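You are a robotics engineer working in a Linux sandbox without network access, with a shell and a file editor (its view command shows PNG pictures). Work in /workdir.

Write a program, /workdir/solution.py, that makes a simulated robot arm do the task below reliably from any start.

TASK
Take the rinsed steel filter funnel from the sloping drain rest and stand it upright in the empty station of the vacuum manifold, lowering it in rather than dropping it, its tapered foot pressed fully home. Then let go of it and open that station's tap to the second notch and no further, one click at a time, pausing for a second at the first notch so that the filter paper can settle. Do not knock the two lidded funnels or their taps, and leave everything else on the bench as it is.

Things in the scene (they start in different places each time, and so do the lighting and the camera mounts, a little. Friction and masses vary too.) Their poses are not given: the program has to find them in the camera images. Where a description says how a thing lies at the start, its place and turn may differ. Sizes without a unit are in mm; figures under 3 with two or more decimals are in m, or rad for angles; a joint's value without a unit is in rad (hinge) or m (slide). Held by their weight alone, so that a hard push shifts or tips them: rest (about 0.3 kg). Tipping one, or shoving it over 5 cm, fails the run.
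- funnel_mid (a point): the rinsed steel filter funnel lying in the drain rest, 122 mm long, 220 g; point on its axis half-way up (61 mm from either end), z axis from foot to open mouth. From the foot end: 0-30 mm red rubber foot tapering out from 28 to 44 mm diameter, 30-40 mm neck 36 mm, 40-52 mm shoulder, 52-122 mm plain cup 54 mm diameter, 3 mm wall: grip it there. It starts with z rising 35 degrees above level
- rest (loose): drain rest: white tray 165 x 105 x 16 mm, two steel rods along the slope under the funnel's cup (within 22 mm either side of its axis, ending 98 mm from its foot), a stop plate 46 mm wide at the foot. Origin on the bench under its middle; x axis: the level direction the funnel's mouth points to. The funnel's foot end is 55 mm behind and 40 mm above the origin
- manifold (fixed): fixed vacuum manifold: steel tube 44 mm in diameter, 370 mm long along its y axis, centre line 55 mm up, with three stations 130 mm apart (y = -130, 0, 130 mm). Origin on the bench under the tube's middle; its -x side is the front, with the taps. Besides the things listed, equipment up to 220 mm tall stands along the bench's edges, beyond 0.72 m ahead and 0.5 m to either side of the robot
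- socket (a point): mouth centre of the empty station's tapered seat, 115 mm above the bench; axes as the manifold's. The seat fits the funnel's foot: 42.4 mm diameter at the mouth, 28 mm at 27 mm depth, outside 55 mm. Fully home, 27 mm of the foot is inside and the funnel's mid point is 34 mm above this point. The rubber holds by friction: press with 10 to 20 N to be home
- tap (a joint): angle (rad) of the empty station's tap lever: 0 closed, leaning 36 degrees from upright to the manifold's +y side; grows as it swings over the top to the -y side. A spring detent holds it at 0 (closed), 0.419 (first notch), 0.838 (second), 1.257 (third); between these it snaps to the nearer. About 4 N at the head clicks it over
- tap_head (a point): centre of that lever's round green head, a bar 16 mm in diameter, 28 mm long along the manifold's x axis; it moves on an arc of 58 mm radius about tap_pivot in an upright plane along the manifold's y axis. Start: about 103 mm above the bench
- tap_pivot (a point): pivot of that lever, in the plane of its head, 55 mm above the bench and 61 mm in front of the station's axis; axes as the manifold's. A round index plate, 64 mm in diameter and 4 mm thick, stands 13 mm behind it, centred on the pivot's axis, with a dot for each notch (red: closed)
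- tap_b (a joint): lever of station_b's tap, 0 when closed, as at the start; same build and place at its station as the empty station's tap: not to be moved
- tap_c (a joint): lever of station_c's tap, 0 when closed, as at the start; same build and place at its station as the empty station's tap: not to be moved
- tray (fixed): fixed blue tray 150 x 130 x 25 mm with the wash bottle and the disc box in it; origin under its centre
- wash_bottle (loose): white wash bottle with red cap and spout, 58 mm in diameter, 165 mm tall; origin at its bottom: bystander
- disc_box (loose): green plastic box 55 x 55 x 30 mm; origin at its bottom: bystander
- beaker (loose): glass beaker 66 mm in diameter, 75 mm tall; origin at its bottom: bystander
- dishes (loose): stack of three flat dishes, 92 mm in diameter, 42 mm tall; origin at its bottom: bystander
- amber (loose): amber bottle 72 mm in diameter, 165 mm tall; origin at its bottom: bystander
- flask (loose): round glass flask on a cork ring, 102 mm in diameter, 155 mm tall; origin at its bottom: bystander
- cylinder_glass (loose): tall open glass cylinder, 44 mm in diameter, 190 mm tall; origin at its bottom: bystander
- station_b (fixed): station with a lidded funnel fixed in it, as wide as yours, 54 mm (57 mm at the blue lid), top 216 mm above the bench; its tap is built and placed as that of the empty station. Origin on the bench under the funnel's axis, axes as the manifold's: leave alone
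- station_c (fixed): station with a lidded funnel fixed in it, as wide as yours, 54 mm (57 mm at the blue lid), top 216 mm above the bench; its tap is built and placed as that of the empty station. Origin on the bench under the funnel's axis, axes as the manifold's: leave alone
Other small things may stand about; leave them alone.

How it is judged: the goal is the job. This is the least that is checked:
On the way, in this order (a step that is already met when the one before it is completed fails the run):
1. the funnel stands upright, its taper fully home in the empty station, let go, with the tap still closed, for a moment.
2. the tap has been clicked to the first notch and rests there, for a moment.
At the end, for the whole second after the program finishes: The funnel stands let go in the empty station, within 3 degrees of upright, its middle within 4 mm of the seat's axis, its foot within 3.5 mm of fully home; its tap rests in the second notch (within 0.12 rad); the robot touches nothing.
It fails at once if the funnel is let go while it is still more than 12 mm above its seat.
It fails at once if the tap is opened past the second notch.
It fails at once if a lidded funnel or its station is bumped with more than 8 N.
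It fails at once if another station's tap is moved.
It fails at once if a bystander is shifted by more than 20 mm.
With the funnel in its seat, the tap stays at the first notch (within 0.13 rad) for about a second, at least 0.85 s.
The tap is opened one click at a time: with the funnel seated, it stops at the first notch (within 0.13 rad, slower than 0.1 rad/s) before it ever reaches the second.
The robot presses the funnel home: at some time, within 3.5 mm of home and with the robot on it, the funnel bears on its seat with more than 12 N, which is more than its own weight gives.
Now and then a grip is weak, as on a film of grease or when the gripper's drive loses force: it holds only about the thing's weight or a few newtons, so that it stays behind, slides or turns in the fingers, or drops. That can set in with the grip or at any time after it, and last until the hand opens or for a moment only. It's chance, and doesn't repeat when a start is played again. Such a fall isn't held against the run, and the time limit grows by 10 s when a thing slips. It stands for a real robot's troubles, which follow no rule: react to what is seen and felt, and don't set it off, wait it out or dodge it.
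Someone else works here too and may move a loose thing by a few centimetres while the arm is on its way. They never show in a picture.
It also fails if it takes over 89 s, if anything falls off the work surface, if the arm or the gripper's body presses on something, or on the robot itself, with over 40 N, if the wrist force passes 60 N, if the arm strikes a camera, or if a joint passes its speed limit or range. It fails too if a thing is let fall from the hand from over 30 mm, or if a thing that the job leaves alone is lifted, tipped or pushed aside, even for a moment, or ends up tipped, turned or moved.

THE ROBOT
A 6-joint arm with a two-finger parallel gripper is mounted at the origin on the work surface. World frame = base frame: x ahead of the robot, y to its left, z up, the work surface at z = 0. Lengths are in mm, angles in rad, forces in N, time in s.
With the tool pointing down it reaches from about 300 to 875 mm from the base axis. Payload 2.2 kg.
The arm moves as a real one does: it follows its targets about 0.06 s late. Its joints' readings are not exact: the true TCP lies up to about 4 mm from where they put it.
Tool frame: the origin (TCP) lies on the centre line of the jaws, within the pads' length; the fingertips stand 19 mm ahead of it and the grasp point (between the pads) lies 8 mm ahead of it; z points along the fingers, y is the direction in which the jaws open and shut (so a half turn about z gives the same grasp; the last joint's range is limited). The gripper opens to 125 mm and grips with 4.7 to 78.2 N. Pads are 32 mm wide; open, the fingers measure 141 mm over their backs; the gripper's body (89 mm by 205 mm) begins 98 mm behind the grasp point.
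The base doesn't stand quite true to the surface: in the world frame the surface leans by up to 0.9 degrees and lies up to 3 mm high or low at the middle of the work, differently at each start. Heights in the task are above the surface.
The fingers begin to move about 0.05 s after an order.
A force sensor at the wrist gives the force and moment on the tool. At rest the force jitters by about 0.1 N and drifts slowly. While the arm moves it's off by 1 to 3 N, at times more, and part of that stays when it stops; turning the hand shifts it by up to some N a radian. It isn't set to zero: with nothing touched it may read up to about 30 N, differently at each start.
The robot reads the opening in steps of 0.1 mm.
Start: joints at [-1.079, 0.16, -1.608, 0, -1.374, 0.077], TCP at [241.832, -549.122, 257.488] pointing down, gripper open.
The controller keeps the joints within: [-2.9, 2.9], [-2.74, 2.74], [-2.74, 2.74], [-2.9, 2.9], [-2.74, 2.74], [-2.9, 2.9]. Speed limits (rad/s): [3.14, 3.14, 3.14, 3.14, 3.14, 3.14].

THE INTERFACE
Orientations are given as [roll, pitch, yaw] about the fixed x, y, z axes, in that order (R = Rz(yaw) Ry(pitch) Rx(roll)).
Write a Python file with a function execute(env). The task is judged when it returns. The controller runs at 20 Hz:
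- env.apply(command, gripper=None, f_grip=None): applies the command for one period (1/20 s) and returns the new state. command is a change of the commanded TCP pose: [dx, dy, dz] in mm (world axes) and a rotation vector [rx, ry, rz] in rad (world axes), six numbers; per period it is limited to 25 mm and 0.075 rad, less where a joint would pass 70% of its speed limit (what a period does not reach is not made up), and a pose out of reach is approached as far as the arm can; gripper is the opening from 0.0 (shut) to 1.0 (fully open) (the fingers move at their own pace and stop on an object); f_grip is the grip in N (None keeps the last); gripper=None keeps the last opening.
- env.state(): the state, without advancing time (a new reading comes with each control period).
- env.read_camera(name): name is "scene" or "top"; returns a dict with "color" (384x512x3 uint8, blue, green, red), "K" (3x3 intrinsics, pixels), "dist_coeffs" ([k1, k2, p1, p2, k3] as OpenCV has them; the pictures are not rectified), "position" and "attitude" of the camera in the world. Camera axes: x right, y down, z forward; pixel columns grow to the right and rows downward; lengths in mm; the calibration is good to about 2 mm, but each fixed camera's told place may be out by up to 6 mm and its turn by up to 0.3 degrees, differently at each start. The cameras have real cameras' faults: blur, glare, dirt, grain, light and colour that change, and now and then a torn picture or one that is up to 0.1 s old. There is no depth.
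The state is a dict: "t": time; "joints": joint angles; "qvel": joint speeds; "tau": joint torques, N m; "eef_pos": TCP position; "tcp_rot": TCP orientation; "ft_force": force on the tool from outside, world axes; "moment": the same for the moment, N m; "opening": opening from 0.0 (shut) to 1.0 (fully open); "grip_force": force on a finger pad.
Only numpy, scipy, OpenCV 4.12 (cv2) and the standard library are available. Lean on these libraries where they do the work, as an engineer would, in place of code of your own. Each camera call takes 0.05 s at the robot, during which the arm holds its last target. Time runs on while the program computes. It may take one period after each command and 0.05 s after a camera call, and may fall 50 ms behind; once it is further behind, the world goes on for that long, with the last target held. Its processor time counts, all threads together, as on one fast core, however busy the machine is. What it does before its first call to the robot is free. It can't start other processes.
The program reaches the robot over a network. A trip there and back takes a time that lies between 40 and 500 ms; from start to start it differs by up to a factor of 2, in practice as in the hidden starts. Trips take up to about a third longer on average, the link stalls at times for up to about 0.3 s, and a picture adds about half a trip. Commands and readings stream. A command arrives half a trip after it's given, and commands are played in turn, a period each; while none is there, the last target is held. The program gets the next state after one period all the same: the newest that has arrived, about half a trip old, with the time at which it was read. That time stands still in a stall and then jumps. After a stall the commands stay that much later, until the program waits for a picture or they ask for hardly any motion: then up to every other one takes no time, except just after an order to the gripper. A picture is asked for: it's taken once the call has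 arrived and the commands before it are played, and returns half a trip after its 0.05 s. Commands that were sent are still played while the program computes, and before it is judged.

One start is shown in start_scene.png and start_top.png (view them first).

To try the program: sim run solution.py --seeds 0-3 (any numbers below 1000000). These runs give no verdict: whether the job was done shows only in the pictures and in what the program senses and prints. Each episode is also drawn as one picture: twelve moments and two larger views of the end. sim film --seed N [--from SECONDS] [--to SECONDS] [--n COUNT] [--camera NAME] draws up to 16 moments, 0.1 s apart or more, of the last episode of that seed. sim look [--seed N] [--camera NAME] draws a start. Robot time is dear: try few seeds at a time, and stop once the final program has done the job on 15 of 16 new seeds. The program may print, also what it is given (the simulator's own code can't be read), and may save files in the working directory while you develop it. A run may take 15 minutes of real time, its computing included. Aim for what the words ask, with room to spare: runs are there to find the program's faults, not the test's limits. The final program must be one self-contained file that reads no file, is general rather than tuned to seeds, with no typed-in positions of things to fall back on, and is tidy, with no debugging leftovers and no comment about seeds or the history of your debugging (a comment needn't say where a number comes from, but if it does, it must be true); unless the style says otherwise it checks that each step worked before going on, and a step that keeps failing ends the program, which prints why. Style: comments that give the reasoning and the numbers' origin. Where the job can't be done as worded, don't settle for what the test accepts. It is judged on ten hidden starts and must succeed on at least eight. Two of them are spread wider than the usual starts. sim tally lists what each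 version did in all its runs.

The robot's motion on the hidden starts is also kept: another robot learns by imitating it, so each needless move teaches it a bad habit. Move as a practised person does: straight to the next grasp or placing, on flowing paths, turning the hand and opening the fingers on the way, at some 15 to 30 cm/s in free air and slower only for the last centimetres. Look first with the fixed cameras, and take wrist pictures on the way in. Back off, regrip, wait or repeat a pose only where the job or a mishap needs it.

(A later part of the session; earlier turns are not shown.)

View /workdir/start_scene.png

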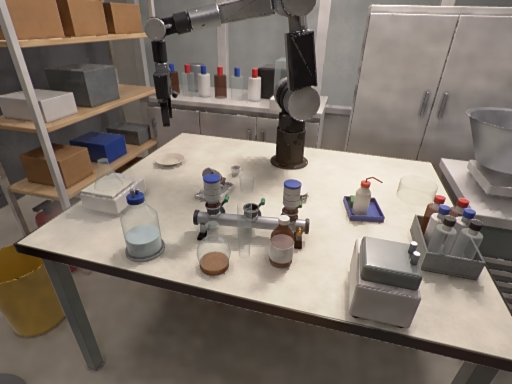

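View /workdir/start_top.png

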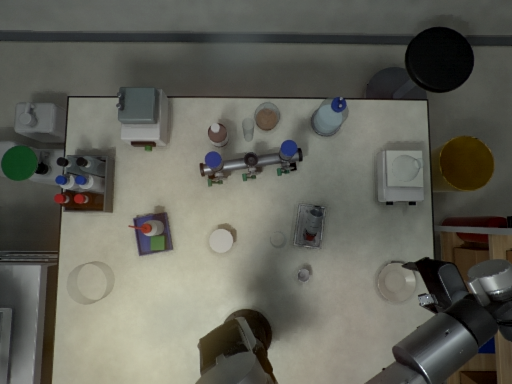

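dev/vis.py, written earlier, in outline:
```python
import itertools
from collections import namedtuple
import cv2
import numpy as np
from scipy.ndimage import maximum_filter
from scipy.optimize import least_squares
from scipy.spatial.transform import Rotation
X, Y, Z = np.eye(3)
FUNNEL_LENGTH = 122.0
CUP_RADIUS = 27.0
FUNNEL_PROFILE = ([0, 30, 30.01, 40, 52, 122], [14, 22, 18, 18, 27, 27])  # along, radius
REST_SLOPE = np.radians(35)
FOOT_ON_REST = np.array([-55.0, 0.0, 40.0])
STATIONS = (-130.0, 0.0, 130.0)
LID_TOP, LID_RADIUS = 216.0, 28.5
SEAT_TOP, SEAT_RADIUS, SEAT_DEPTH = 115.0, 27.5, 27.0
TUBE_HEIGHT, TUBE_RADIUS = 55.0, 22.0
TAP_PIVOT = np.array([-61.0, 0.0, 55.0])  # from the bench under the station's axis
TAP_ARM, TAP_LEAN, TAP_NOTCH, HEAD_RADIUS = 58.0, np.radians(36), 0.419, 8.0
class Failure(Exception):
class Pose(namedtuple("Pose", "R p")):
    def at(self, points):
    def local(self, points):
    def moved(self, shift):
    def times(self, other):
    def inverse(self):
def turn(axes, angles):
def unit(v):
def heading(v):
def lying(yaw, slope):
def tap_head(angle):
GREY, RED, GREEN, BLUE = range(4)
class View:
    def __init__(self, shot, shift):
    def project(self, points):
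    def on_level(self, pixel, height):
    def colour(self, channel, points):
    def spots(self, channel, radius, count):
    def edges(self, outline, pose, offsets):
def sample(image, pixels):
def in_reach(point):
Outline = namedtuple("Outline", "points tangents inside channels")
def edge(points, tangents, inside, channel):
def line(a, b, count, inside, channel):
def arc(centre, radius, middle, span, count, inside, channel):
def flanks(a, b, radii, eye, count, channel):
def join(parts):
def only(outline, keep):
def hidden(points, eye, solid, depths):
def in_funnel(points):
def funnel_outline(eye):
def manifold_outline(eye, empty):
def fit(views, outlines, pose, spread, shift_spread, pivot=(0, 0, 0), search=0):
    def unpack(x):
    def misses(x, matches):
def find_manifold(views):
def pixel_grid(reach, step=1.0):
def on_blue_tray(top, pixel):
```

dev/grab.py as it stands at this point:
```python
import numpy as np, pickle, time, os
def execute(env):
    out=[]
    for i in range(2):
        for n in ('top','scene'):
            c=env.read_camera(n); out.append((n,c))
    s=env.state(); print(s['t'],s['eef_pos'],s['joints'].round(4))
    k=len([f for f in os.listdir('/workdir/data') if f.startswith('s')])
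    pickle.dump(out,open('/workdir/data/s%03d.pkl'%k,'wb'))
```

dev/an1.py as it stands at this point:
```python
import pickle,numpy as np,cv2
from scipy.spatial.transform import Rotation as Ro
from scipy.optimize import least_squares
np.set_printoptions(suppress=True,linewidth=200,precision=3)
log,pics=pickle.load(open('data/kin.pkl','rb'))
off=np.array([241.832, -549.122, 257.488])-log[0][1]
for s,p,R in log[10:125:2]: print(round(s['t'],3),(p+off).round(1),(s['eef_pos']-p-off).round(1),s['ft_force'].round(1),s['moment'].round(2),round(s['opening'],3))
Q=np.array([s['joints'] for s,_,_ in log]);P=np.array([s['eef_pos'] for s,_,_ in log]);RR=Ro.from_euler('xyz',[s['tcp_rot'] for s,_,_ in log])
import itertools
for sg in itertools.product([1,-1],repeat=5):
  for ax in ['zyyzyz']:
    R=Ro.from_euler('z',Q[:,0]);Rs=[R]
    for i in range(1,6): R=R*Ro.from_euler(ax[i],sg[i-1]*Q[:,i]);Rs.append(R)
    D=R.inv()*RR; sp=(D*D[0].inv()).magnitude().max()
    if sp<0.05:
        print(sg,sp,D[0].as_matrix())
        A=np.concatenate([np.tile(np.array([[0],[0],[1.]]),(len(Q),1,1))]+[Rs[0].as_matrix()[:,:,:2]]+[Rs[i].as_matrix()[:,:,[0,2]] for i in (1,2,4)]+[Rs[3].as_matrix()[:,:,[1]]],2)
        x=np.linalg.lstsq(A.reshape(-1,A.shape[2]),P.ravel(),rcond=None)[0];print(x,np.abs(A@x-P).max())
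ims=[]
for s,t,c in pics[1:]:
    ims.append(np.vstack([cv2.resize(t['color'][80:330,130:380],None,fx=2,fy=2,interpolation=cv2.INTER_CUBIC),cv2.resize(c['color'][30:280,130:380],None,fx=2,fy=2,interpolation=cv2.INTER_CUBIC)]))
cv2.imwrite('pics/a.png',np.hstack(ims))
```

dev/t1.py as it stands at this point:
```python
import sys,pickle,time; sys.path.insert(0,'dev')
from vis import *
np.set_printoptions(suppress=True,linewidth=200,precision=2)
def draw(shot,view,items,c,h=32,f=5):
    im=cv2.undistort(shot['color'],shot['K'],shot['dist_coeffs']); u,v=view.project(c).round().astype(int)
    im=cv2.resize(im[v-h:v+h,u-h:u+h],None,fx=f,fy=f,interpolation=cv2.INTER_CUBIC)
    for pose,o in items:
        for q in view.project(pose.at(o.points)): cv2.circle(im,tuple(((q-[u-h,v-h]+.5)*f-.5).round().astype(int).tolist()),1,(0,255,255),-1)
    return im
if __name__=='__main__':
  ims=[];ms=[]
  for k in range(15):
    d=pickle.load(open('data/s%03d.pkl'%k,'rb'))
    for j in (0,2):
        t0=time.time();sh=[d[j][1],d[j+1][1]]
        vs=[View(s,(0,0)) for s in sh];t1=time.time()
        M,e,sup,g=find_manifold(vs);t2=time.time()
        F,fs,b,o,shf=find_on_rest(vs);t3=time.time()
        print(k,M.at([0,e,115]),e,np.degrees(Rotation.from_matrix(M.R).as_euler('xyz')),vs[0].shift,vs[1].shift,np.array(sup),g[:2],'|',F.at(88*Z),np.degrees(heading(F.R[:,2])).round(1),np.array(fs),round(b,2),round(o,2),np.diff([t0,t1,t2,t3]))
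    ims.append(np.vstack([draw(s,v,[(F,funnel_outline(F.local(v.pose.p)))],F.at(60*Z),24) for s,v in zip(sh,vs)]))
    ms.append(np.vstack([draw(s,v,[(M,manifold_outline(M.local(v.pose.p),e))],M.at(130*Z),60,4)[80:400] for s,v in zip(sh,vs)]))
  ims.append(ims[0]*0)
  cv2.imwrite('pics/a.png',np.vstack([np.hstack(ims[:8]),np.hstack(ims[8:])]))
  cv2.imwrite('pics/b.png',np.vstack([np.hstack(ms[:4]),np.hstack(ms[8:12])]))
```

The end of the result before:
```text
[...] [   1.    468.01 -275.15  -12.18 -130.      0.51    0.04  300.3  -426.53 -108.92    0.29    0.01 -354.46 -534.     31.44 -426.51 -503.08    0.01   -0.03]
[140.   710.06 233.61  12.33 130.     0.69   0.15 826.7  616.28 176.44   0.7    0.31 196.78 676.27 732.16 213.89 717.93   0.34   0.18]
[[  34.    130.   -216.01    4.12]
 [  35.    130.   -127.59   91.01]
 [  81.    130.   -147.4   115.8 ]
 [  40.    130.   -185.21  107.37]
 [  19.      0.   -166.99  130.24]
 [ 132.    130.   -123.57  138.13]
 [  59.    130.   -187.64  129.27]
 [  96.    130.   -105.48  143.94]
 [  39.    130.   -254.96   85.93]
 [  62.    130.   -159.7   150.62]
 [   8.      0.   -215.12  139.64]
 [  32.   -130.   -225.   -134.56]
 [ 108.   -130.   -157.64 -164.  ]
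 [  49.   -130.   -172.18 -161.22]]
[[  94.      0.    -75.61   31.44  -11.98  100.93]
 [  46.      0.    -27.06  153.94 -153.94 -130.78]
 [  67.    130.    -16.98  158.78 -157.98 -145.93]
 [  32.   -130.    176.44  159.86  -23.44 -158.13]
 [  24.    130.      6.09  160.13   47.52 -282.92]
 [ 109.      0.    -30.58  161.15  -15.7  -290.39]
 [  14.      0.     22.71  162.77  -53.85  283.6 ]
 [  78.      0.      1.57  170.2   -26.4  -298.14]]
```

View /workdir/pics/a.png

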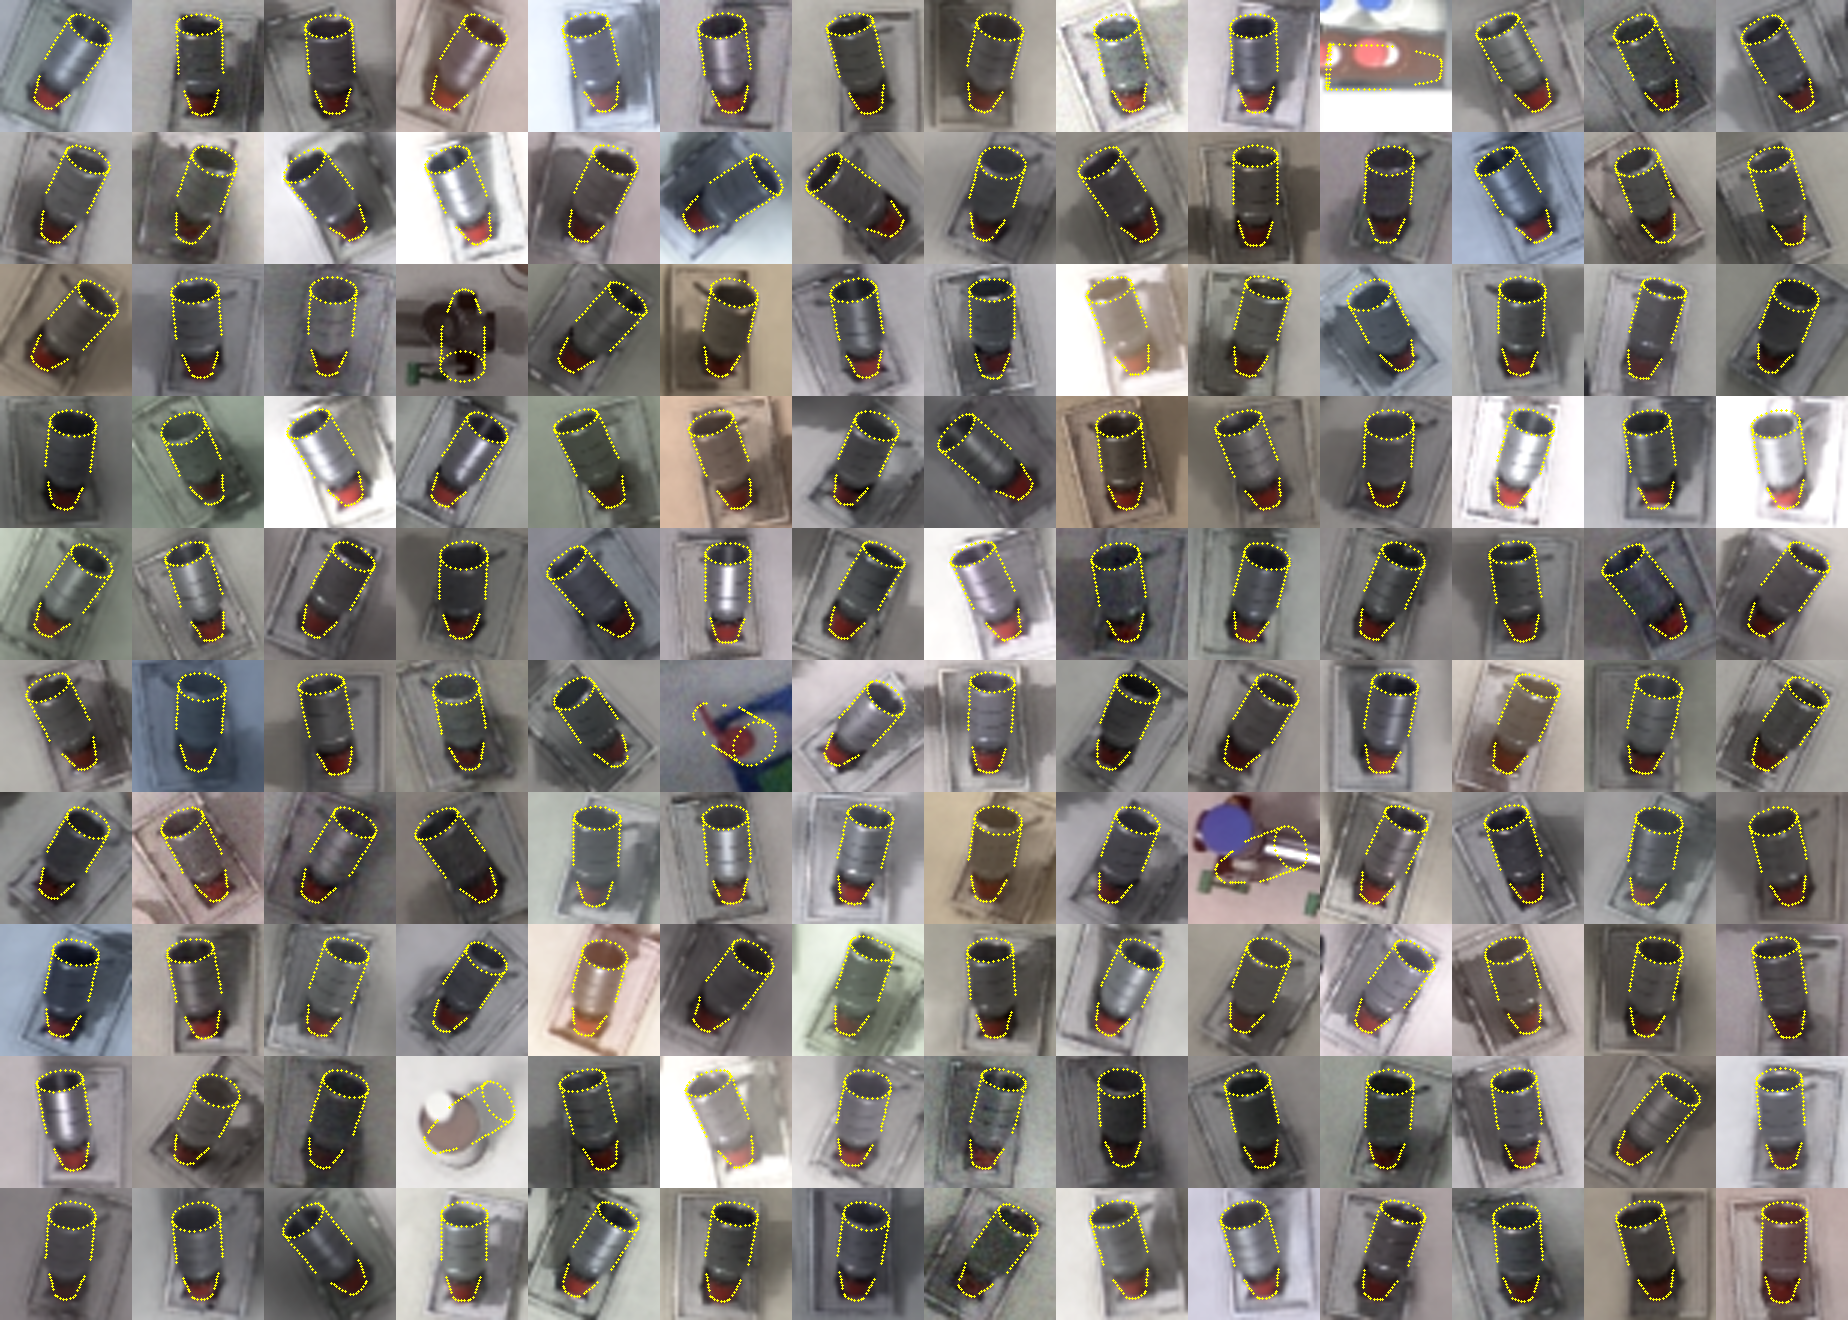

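```bash
cd /workdir; cat > dev/t3.py <<'E'
import sys,pickle,time; sys.path.insert(0,'dev')
from vis import *
np.set_printoptions(suppress=True,linewidth=200,precision=2)
d=pickle.load(open('data/s000.pkl','rb'))
sh=dict(d[0][1]);sh['position']=np.array([458,-37,1249.]);sh['attitude']=np.array([-3.058,0,-1.571])
ims=[]
for s in (11,32,76,94,116,35):
    sh['color']=cv2.imread(f'looks/top_{s}.png'); v=View(sh,(0,0))
    print(s,[(p,round(float(a),3),on_blue_tray(v,p)) for p,a in v.spots(RED,5,8)])
    ims.append(cv2.resize(sh['color'][80:320,90:410],None,fx=2,fy=2,interpolation=cv2.INTER_CUBIC))
cv2.imwrite('pics/a.png',np.vstack([np.hstack(ims[:3]),np.hstack(ims[3:])]))
E
python3 dev/t3.py
cat > dev/ik.py <<'E'
import numpy as np
from scipy.spatial.transform import Rotation as Ro
from scipy.optimize import least_squares
def fk(q):
    R=Ro.from_euler('z',q[0]); p=np.array([0,0,339.56])+R.apply([0,15.86,0])
    R=R*Ro.from_euler('y',q[1]); p+=R.apply([0,0,404.13])
    R=R*Ro.from_euler('y',-q[2]); p+=R.apply([0,0,544.37])
    R=R*Ro.from_euler('z',q[3]); p+=R.apply([0,-61.81,0])
    R=R*Ro.from_euler('y',-q[4]); p+=R.apply([0,0,374.43])
    return p,R*Ro.from_euler('z',q[5]+np.pi)
def ik(p,R,q0=(0,0,-1.9,0,-1,0)):
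    def r(q):
        a,b=fk(q); return np.r_[(a-p)/300,(b*R.inv()).as_rotvec()]
    o=least_squares(r,q0); return o.x,o.cost
def ori(yaw,tilt): return Ro.from_euler('z',yaw)*Ro.from_euler('y',-tilt)*Ro.from_euler('x',np.pi)
if __name__=='__main__':
  np.set_printoptions(suppress=True,precision=2)
  for th in (30,35,40,45):
    for x in (450,500,600,740):
        print(th,x,[ik(np.array([x-dx,y,z]),ori(0.15,np.radians(th)))[0][[2,3,4]] for y in (-30,) for dx,z in((0,240),(0,170),(61,115),(120,220))])
  for th in (30,40):
    for p,yaw in (([700,-420,92],-.6),([700,-420,220],-.6),([300,-250,92],0),([300,250,92],0.7)): print(th,p,ik(np.array(p),ori(yaw,np.radians(th-55))))
E
python3 dev/ik.py
```

View /workdir/pics/a.png

```text
11 [(array([178., 221.]), 0.123, np.True_), (array([360., 241.]), 0.088, np.False_), (array([238., 147.]), 0.03, np.False_), (array([ 99., 209.]), 0.025, np.False_), (array([180., 207.]), 0.011, np.True_), (array([202., 141.]), 0.011, np.False_)]
32 [(array([303., 228.]), 0.277, np.True_), (array([274., 177.]), 0.058, np.False_), (array([274., 158.]), 0.044, np.False_), (array([120., 255.]), 0.038, np.False_), (array([292., 137.]), 0.035, np.False_), (array([264., 162.]), 0.024, np.False_), (array([180., 168.]), 0.013, np.False_), (array([220., 136.]), 0.012, np.False_)]
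76 [(array([117., 241.]), 0.177, np.True_), (array([290., 240.]), 0.034, np.False_), (array([106., 231.]), 0.026, np.False_), (array([243., 148.]), 0.026, np.True_), (array([286., 135.]), 0.024, np.False_), (array([241., 135.]), 0.016, np.False_), (array([248., 139.]), 0.015, np.False_)]
94 [(array([323., 195.]), 0.277, np.True_), (array([264., 211.]), 0.129, np.True_), (array([269., 191.]), 0.1, np.True_), (array([181., 195.]), 0.085, np.False_), (array([148., 256.]), 0.081, np.False_), (array([187., 172.]), 0.065, np.True_), (array([144., 140.]), 0.051, np.False_), (array([129., 140.]), 0.05, np.False_)]
116 [(array([319., 235.]), 0.19, np.True_), (array([196., 126.]), 0.025, np.False_), (array([292., 128.]), 0.021, np.False_), (array([281., 122.]), 0.019, np.False_), (array([146., 273.]), 0.015, np.False_)]
35 [(array([169., 229.]), 0.27, np.True_), (array([347., 195.]), 0.166, np.False_), (array([252., 147.]), 0.042, np.True_), (array([285., 140.]), 0.02, np.False_), (array([297., 145.]), 0.017, np.False_), (array([182., 182.]), 0.017, np.False_)]
30 450 [array([-2.43,  0.12, -0.94]), array([-2.53,  0.14, -0.78]), array([-2.73,  0.15, -0.79]), array([-2.67,  0.12, -1.24])]
30 500 [array([-2.33,  0.13, -0.86]), array([-2.42,  0.15, -0.7 ]), array([-2.61,  0.16, -0.65]), array([-2.59,  0.12, -1.07])]
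30 600 [array([-2.12,  0.13, -0.76]), array([-2.19,  0.16, -0.61]), array([-2.37,  0.19, -0.52]), array([-2.4 ,  0.13, -0.84])]
30 740 [array([-1.79,  0.13, -0.74]), array([-1.85,  0.15, -0.61]), array([-2.03,  0.19, -0.49]), array([-2.1 ,  0.14, -0.71])]
35 450 [array([-2.5 ,  0.16, -0.88]), array([-2.6 ,  0.19, -0.72]), array([-2.82,  0.2 , -0.78]), array([-2.74,  0.17, -1.26])]
35 500 [array([-2.41,  0.17, -0.78]), array([-2.49,  0.21, -0.62]), array([-2.68,  0.23, -0.59]), array([-2.67,  0.16, -1.05])]
35 600 [array([-2.2 ,  0.18, -0.67]), array([-2.26,  0.23, -0.51]), array([-2.44,  0.29, -0.43]), array([-2.48,  0.18, -0.77])]
35 740 [array([-1.87,  0.18, -0.63]), array([-1.92,  0.22, -0.5 ]), array([-2.1 ,  0.29, -0.39]), array([-2.17,  0.19, -0.61])]
40 450 [array([-2.58,  0.22, -0.83]), array([-2.67,  0.26, -0.67]), array([-2.91,  0.26, -0.81]), array([-2.82,  0.24, -1.31])]
40 500 [array([-2.48,  0.23, -0.71]), array([-2.56,  0.3 , -0.54]), array([-2.75,  0.33, -0.54]), array([-2.74,  0.22, -1.05])]
40 600 [array([-2.27,  0.25, -0.57]), array([-2.32,  0.34, -0.42]), array([-2.49,  0.46, -0.35]), array([-2.55,  0.24, -0.71])]
40 740 [array([-1.94,  0.25, -0.51]), array([-1.98,  0.34, -0.39]), array([-2.15,  0.49, -0.29]), array([-2.24,  0.27, -0.51])]
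45 450 [array([-2.65,  0.29, -0.78]), array([-2.74,  0.36, -0.62]), array([-3.04,  0.3 , -0.96]), array([-2.9 ,  0.35, -1.42])]
45 500 [array([-2.55,  0.31, -0.64]), array([-2.62,  0.43, -0.47]), array([-2.82,  0.47, -0.51]), array([-2.82,  0.29, -1.08])]
45 600 [array([-2.33,  0.36, -0.48]), array([-2.37,  0.54, -0.34]), array([-2.53,  0.76, -0.3 ]), array([-2.62,  0.32, -0.65])]
45 740 [array([-2.  ,  0.38, -0.41]), array([-2.03,  0.55, -0.3 ]), array([-2.18,  0.86, -0.24]), array([-2.3 ,  0.4 , -0.42])]
30 [700, -420, 92] (array([-0.5 ,  1.47,  0.01,  0.05, -2.06,  0.11]), np.float64(0.0021424662782807105))
30 [700, -420, 220] (array([-0.5 ,  1.33,  0.01,  0.05, -2.17,  0.12]), np.float64(0.006647787702285784))
30 [300, -250, 92] (array([-0.41,  0.17, -2.01, -0.17, -1.36, -0.34]), np.float64(1.672451974993989e-30))
30 [300, 250, 92] (array([ 0.78,  0.23, -1.92,  0.03, -1.42,  0.07]), np.float64(1.470075919449802e-22))
40 [700, -420, 92] (array([-0.5 ,  1.16, -0.5 ,  0.03, -1.74,  0.1 ]), np.float64(2.60649301818331e-22))
40 [700, -420, 220] (array([-0.5 ,  1.19, -0.2 ,  0.03, -2.01,  0.11]), np.float64(6.1204786110764865e-22))
40 [300, -250, 92] (array([-0.46,  0.02, -2.13, -0.12, -1.23, -0.41]), np.float64(3.0954699951767407e-31))
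40 [300, 250, 92] (array([ 0.79,  0.06, -2.07,  0.02, -1.27,  0.08]), np.float64(1.0371102125935444e-20))
```

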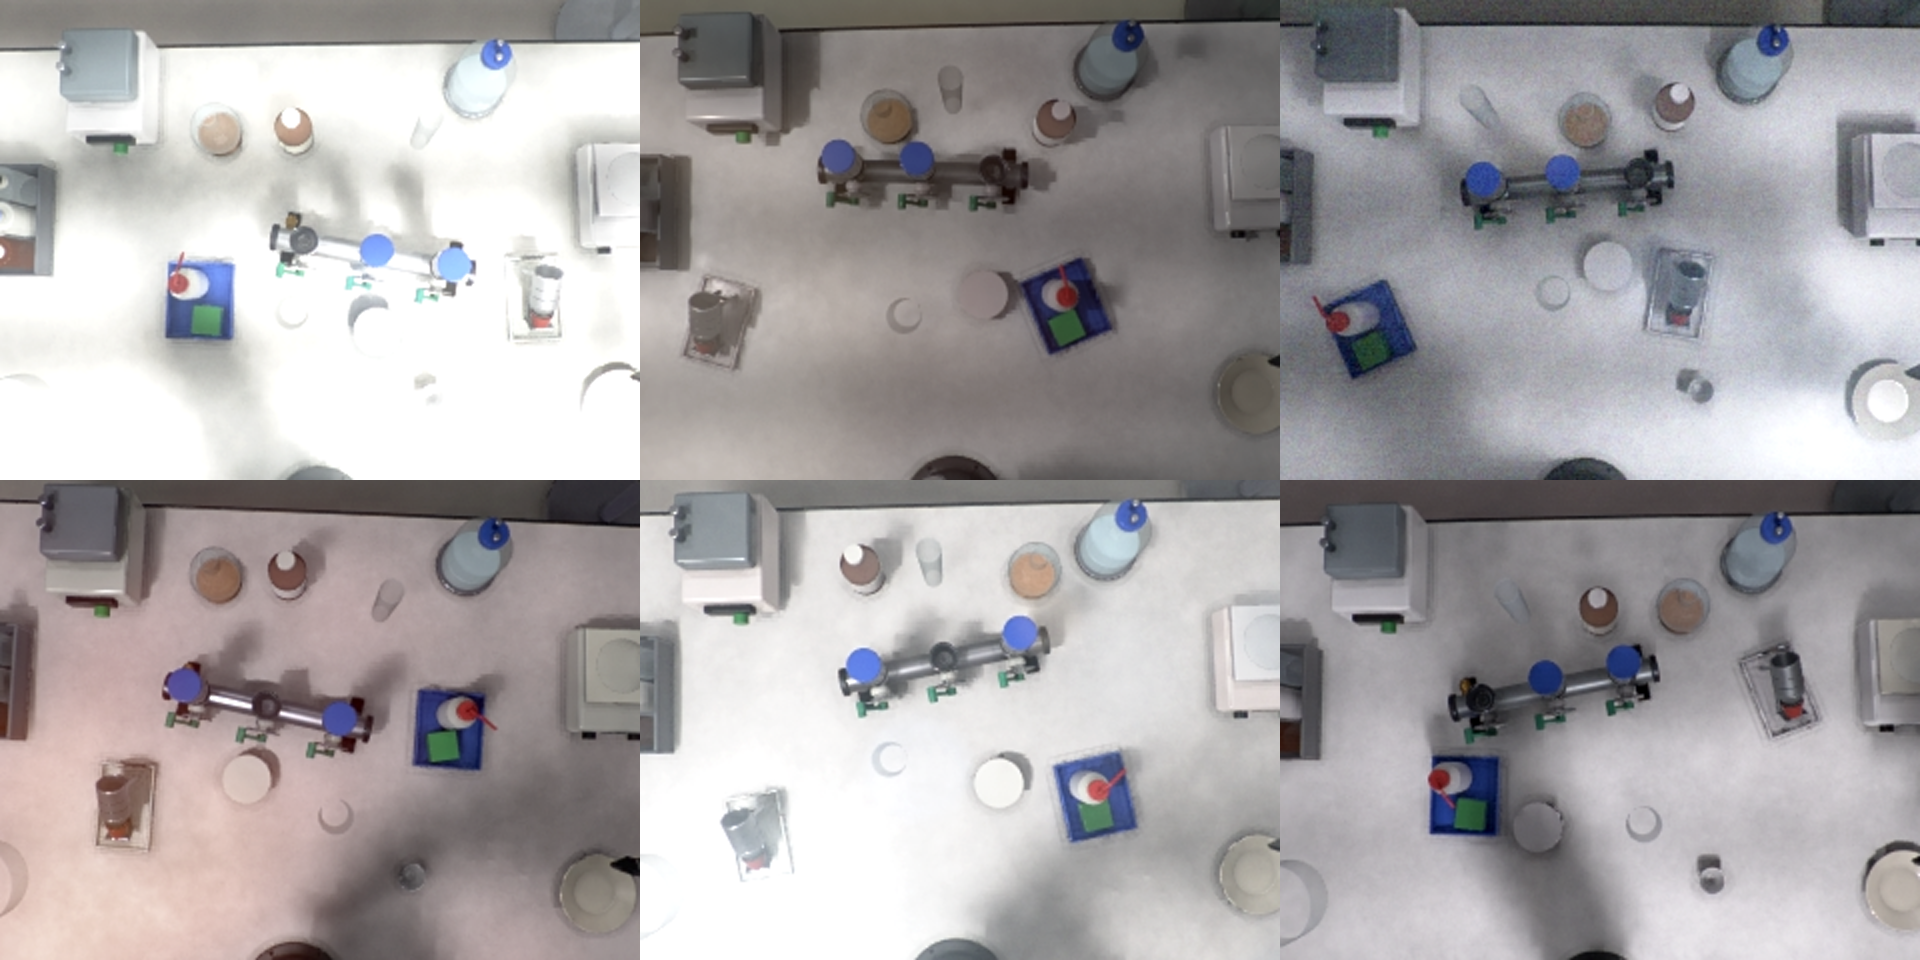

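```bash
cd /workdir; cat > dev/t4.py <<'E'
import sys,pickle,time; sys.path.insert(0,'dev')
from vis import *
ims=[]
for k in (1,2,3,5,9,10):
    d=pickle.load(open('data/s%03d.pkl'%k,'rb')); vs=[View(d[i][1],(0,0)) for i in (0,1)]
    find_manifold(vs); t,s=vs
    p=[p for p,_ in t.spots(RED,5,4) if on_blue_tray(t,p)][0]; c=t.on_level(p,150)
    im=cv2.undistort(d[1][1]['color'],s.K,d[1][1]['dist_coeffs']);u,v=s.project(c).astype(int);f=6;h=26
    im=cv2.resize(im[v-h:v+2*h,u-h:u+h],None,fx=f,fy=f,interpolation=cv2.INTER_CUBIC)
    for z in (0,100,150,165,180,200):
        q=((s.project([c[0],c[1],z])-[u-h,v-h]+.5)*f).astype(int);cv2.circle(im,tuple(q.tolist()),2,(0,255,255),-1);cv2.putText(im,str(z),(int(q[0])+60,int(q[1])),0,.4,(0,0,0))
    ims.append(im)
cv2.imwrite('pics/a.png',np.hstack(ims))
log,pics=pickle.load(open('data/kin.pkl','rb'));ims=[]
for s,t,c in pics[1:]:
  col=[]
  for sh in (t,c):
    w=View(sh,(0,0));H=Pose(turn('xyz',s['tcp_rot']),s['eef_pos']);u,v=w.project(H.at([0,0,-70])).astype(int);h=48;f=5
    im=cv2.undistort(sh['color'],w.K,sh['dist_coeffs']);im=cv2.resize(im[v-h:v+h,u-h:u+h],None,fx=f,fy=f,interpolation=cv2.INTER_CUBIC)
    im=(255*(im/255.)**.6).astype(np.uint8);o=s['opening']*62.5
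    for P in [[a*16,b*(o+8),z] for a in(-1,1) for b in (-1,1) for z in (19,-30)]+[[a*44.5,b*102.5,z] for a in(-1,1) for b in (-1,1) for z in (-90,-170)]:
        q=((w.project(H.at(P))-[u-h,v-h]+.5)*f).astype(int);cv2.circle(im,tuple(q.tolist()),2,(0,255,255),-1)
    col.append(im)
  ims.append(np.vstack(col))
cv2.imwrite('pics/b.png',np.hstack(ims))
E
python3 dev/t4.py
```

View /workdir/pics/a.png

View /workdir/pics/b.png

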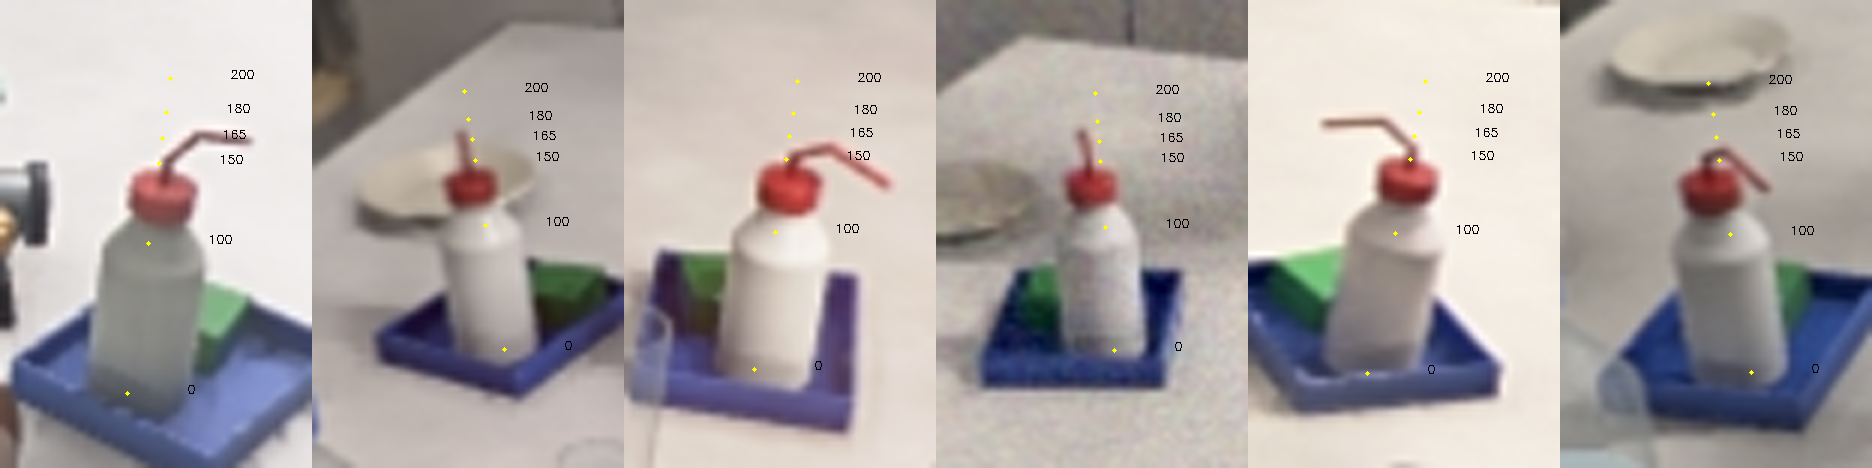

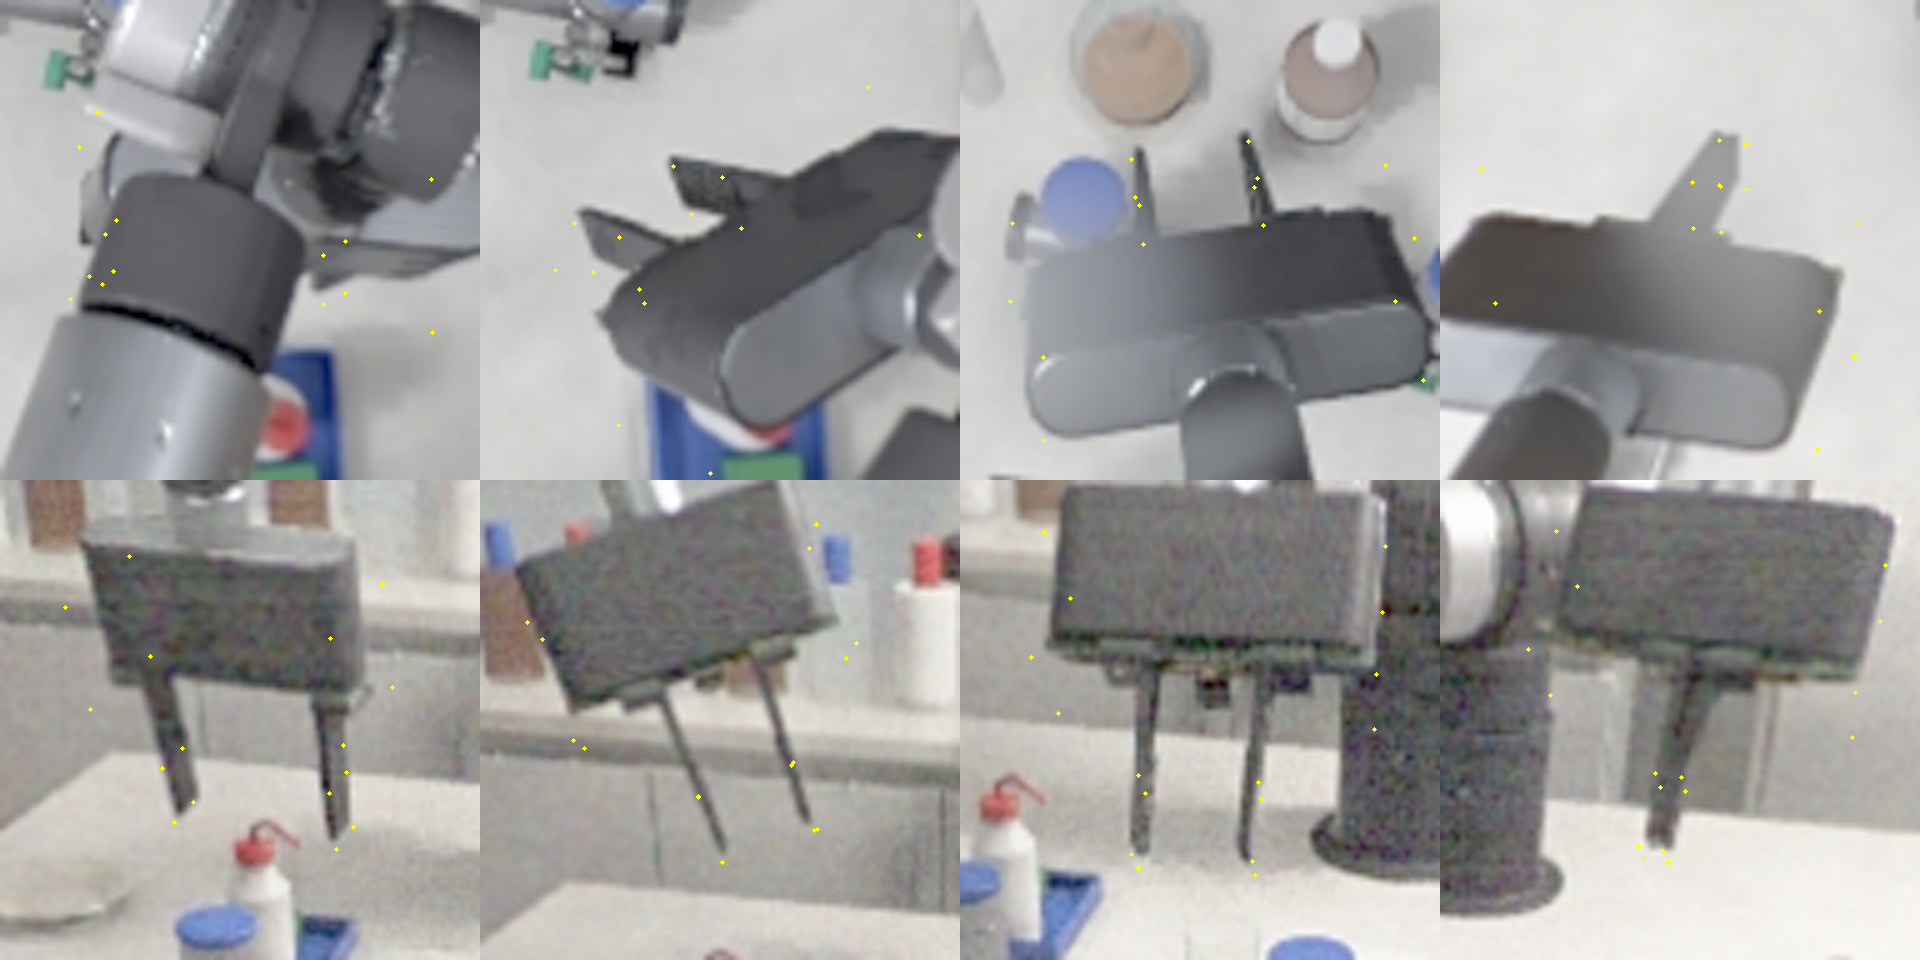

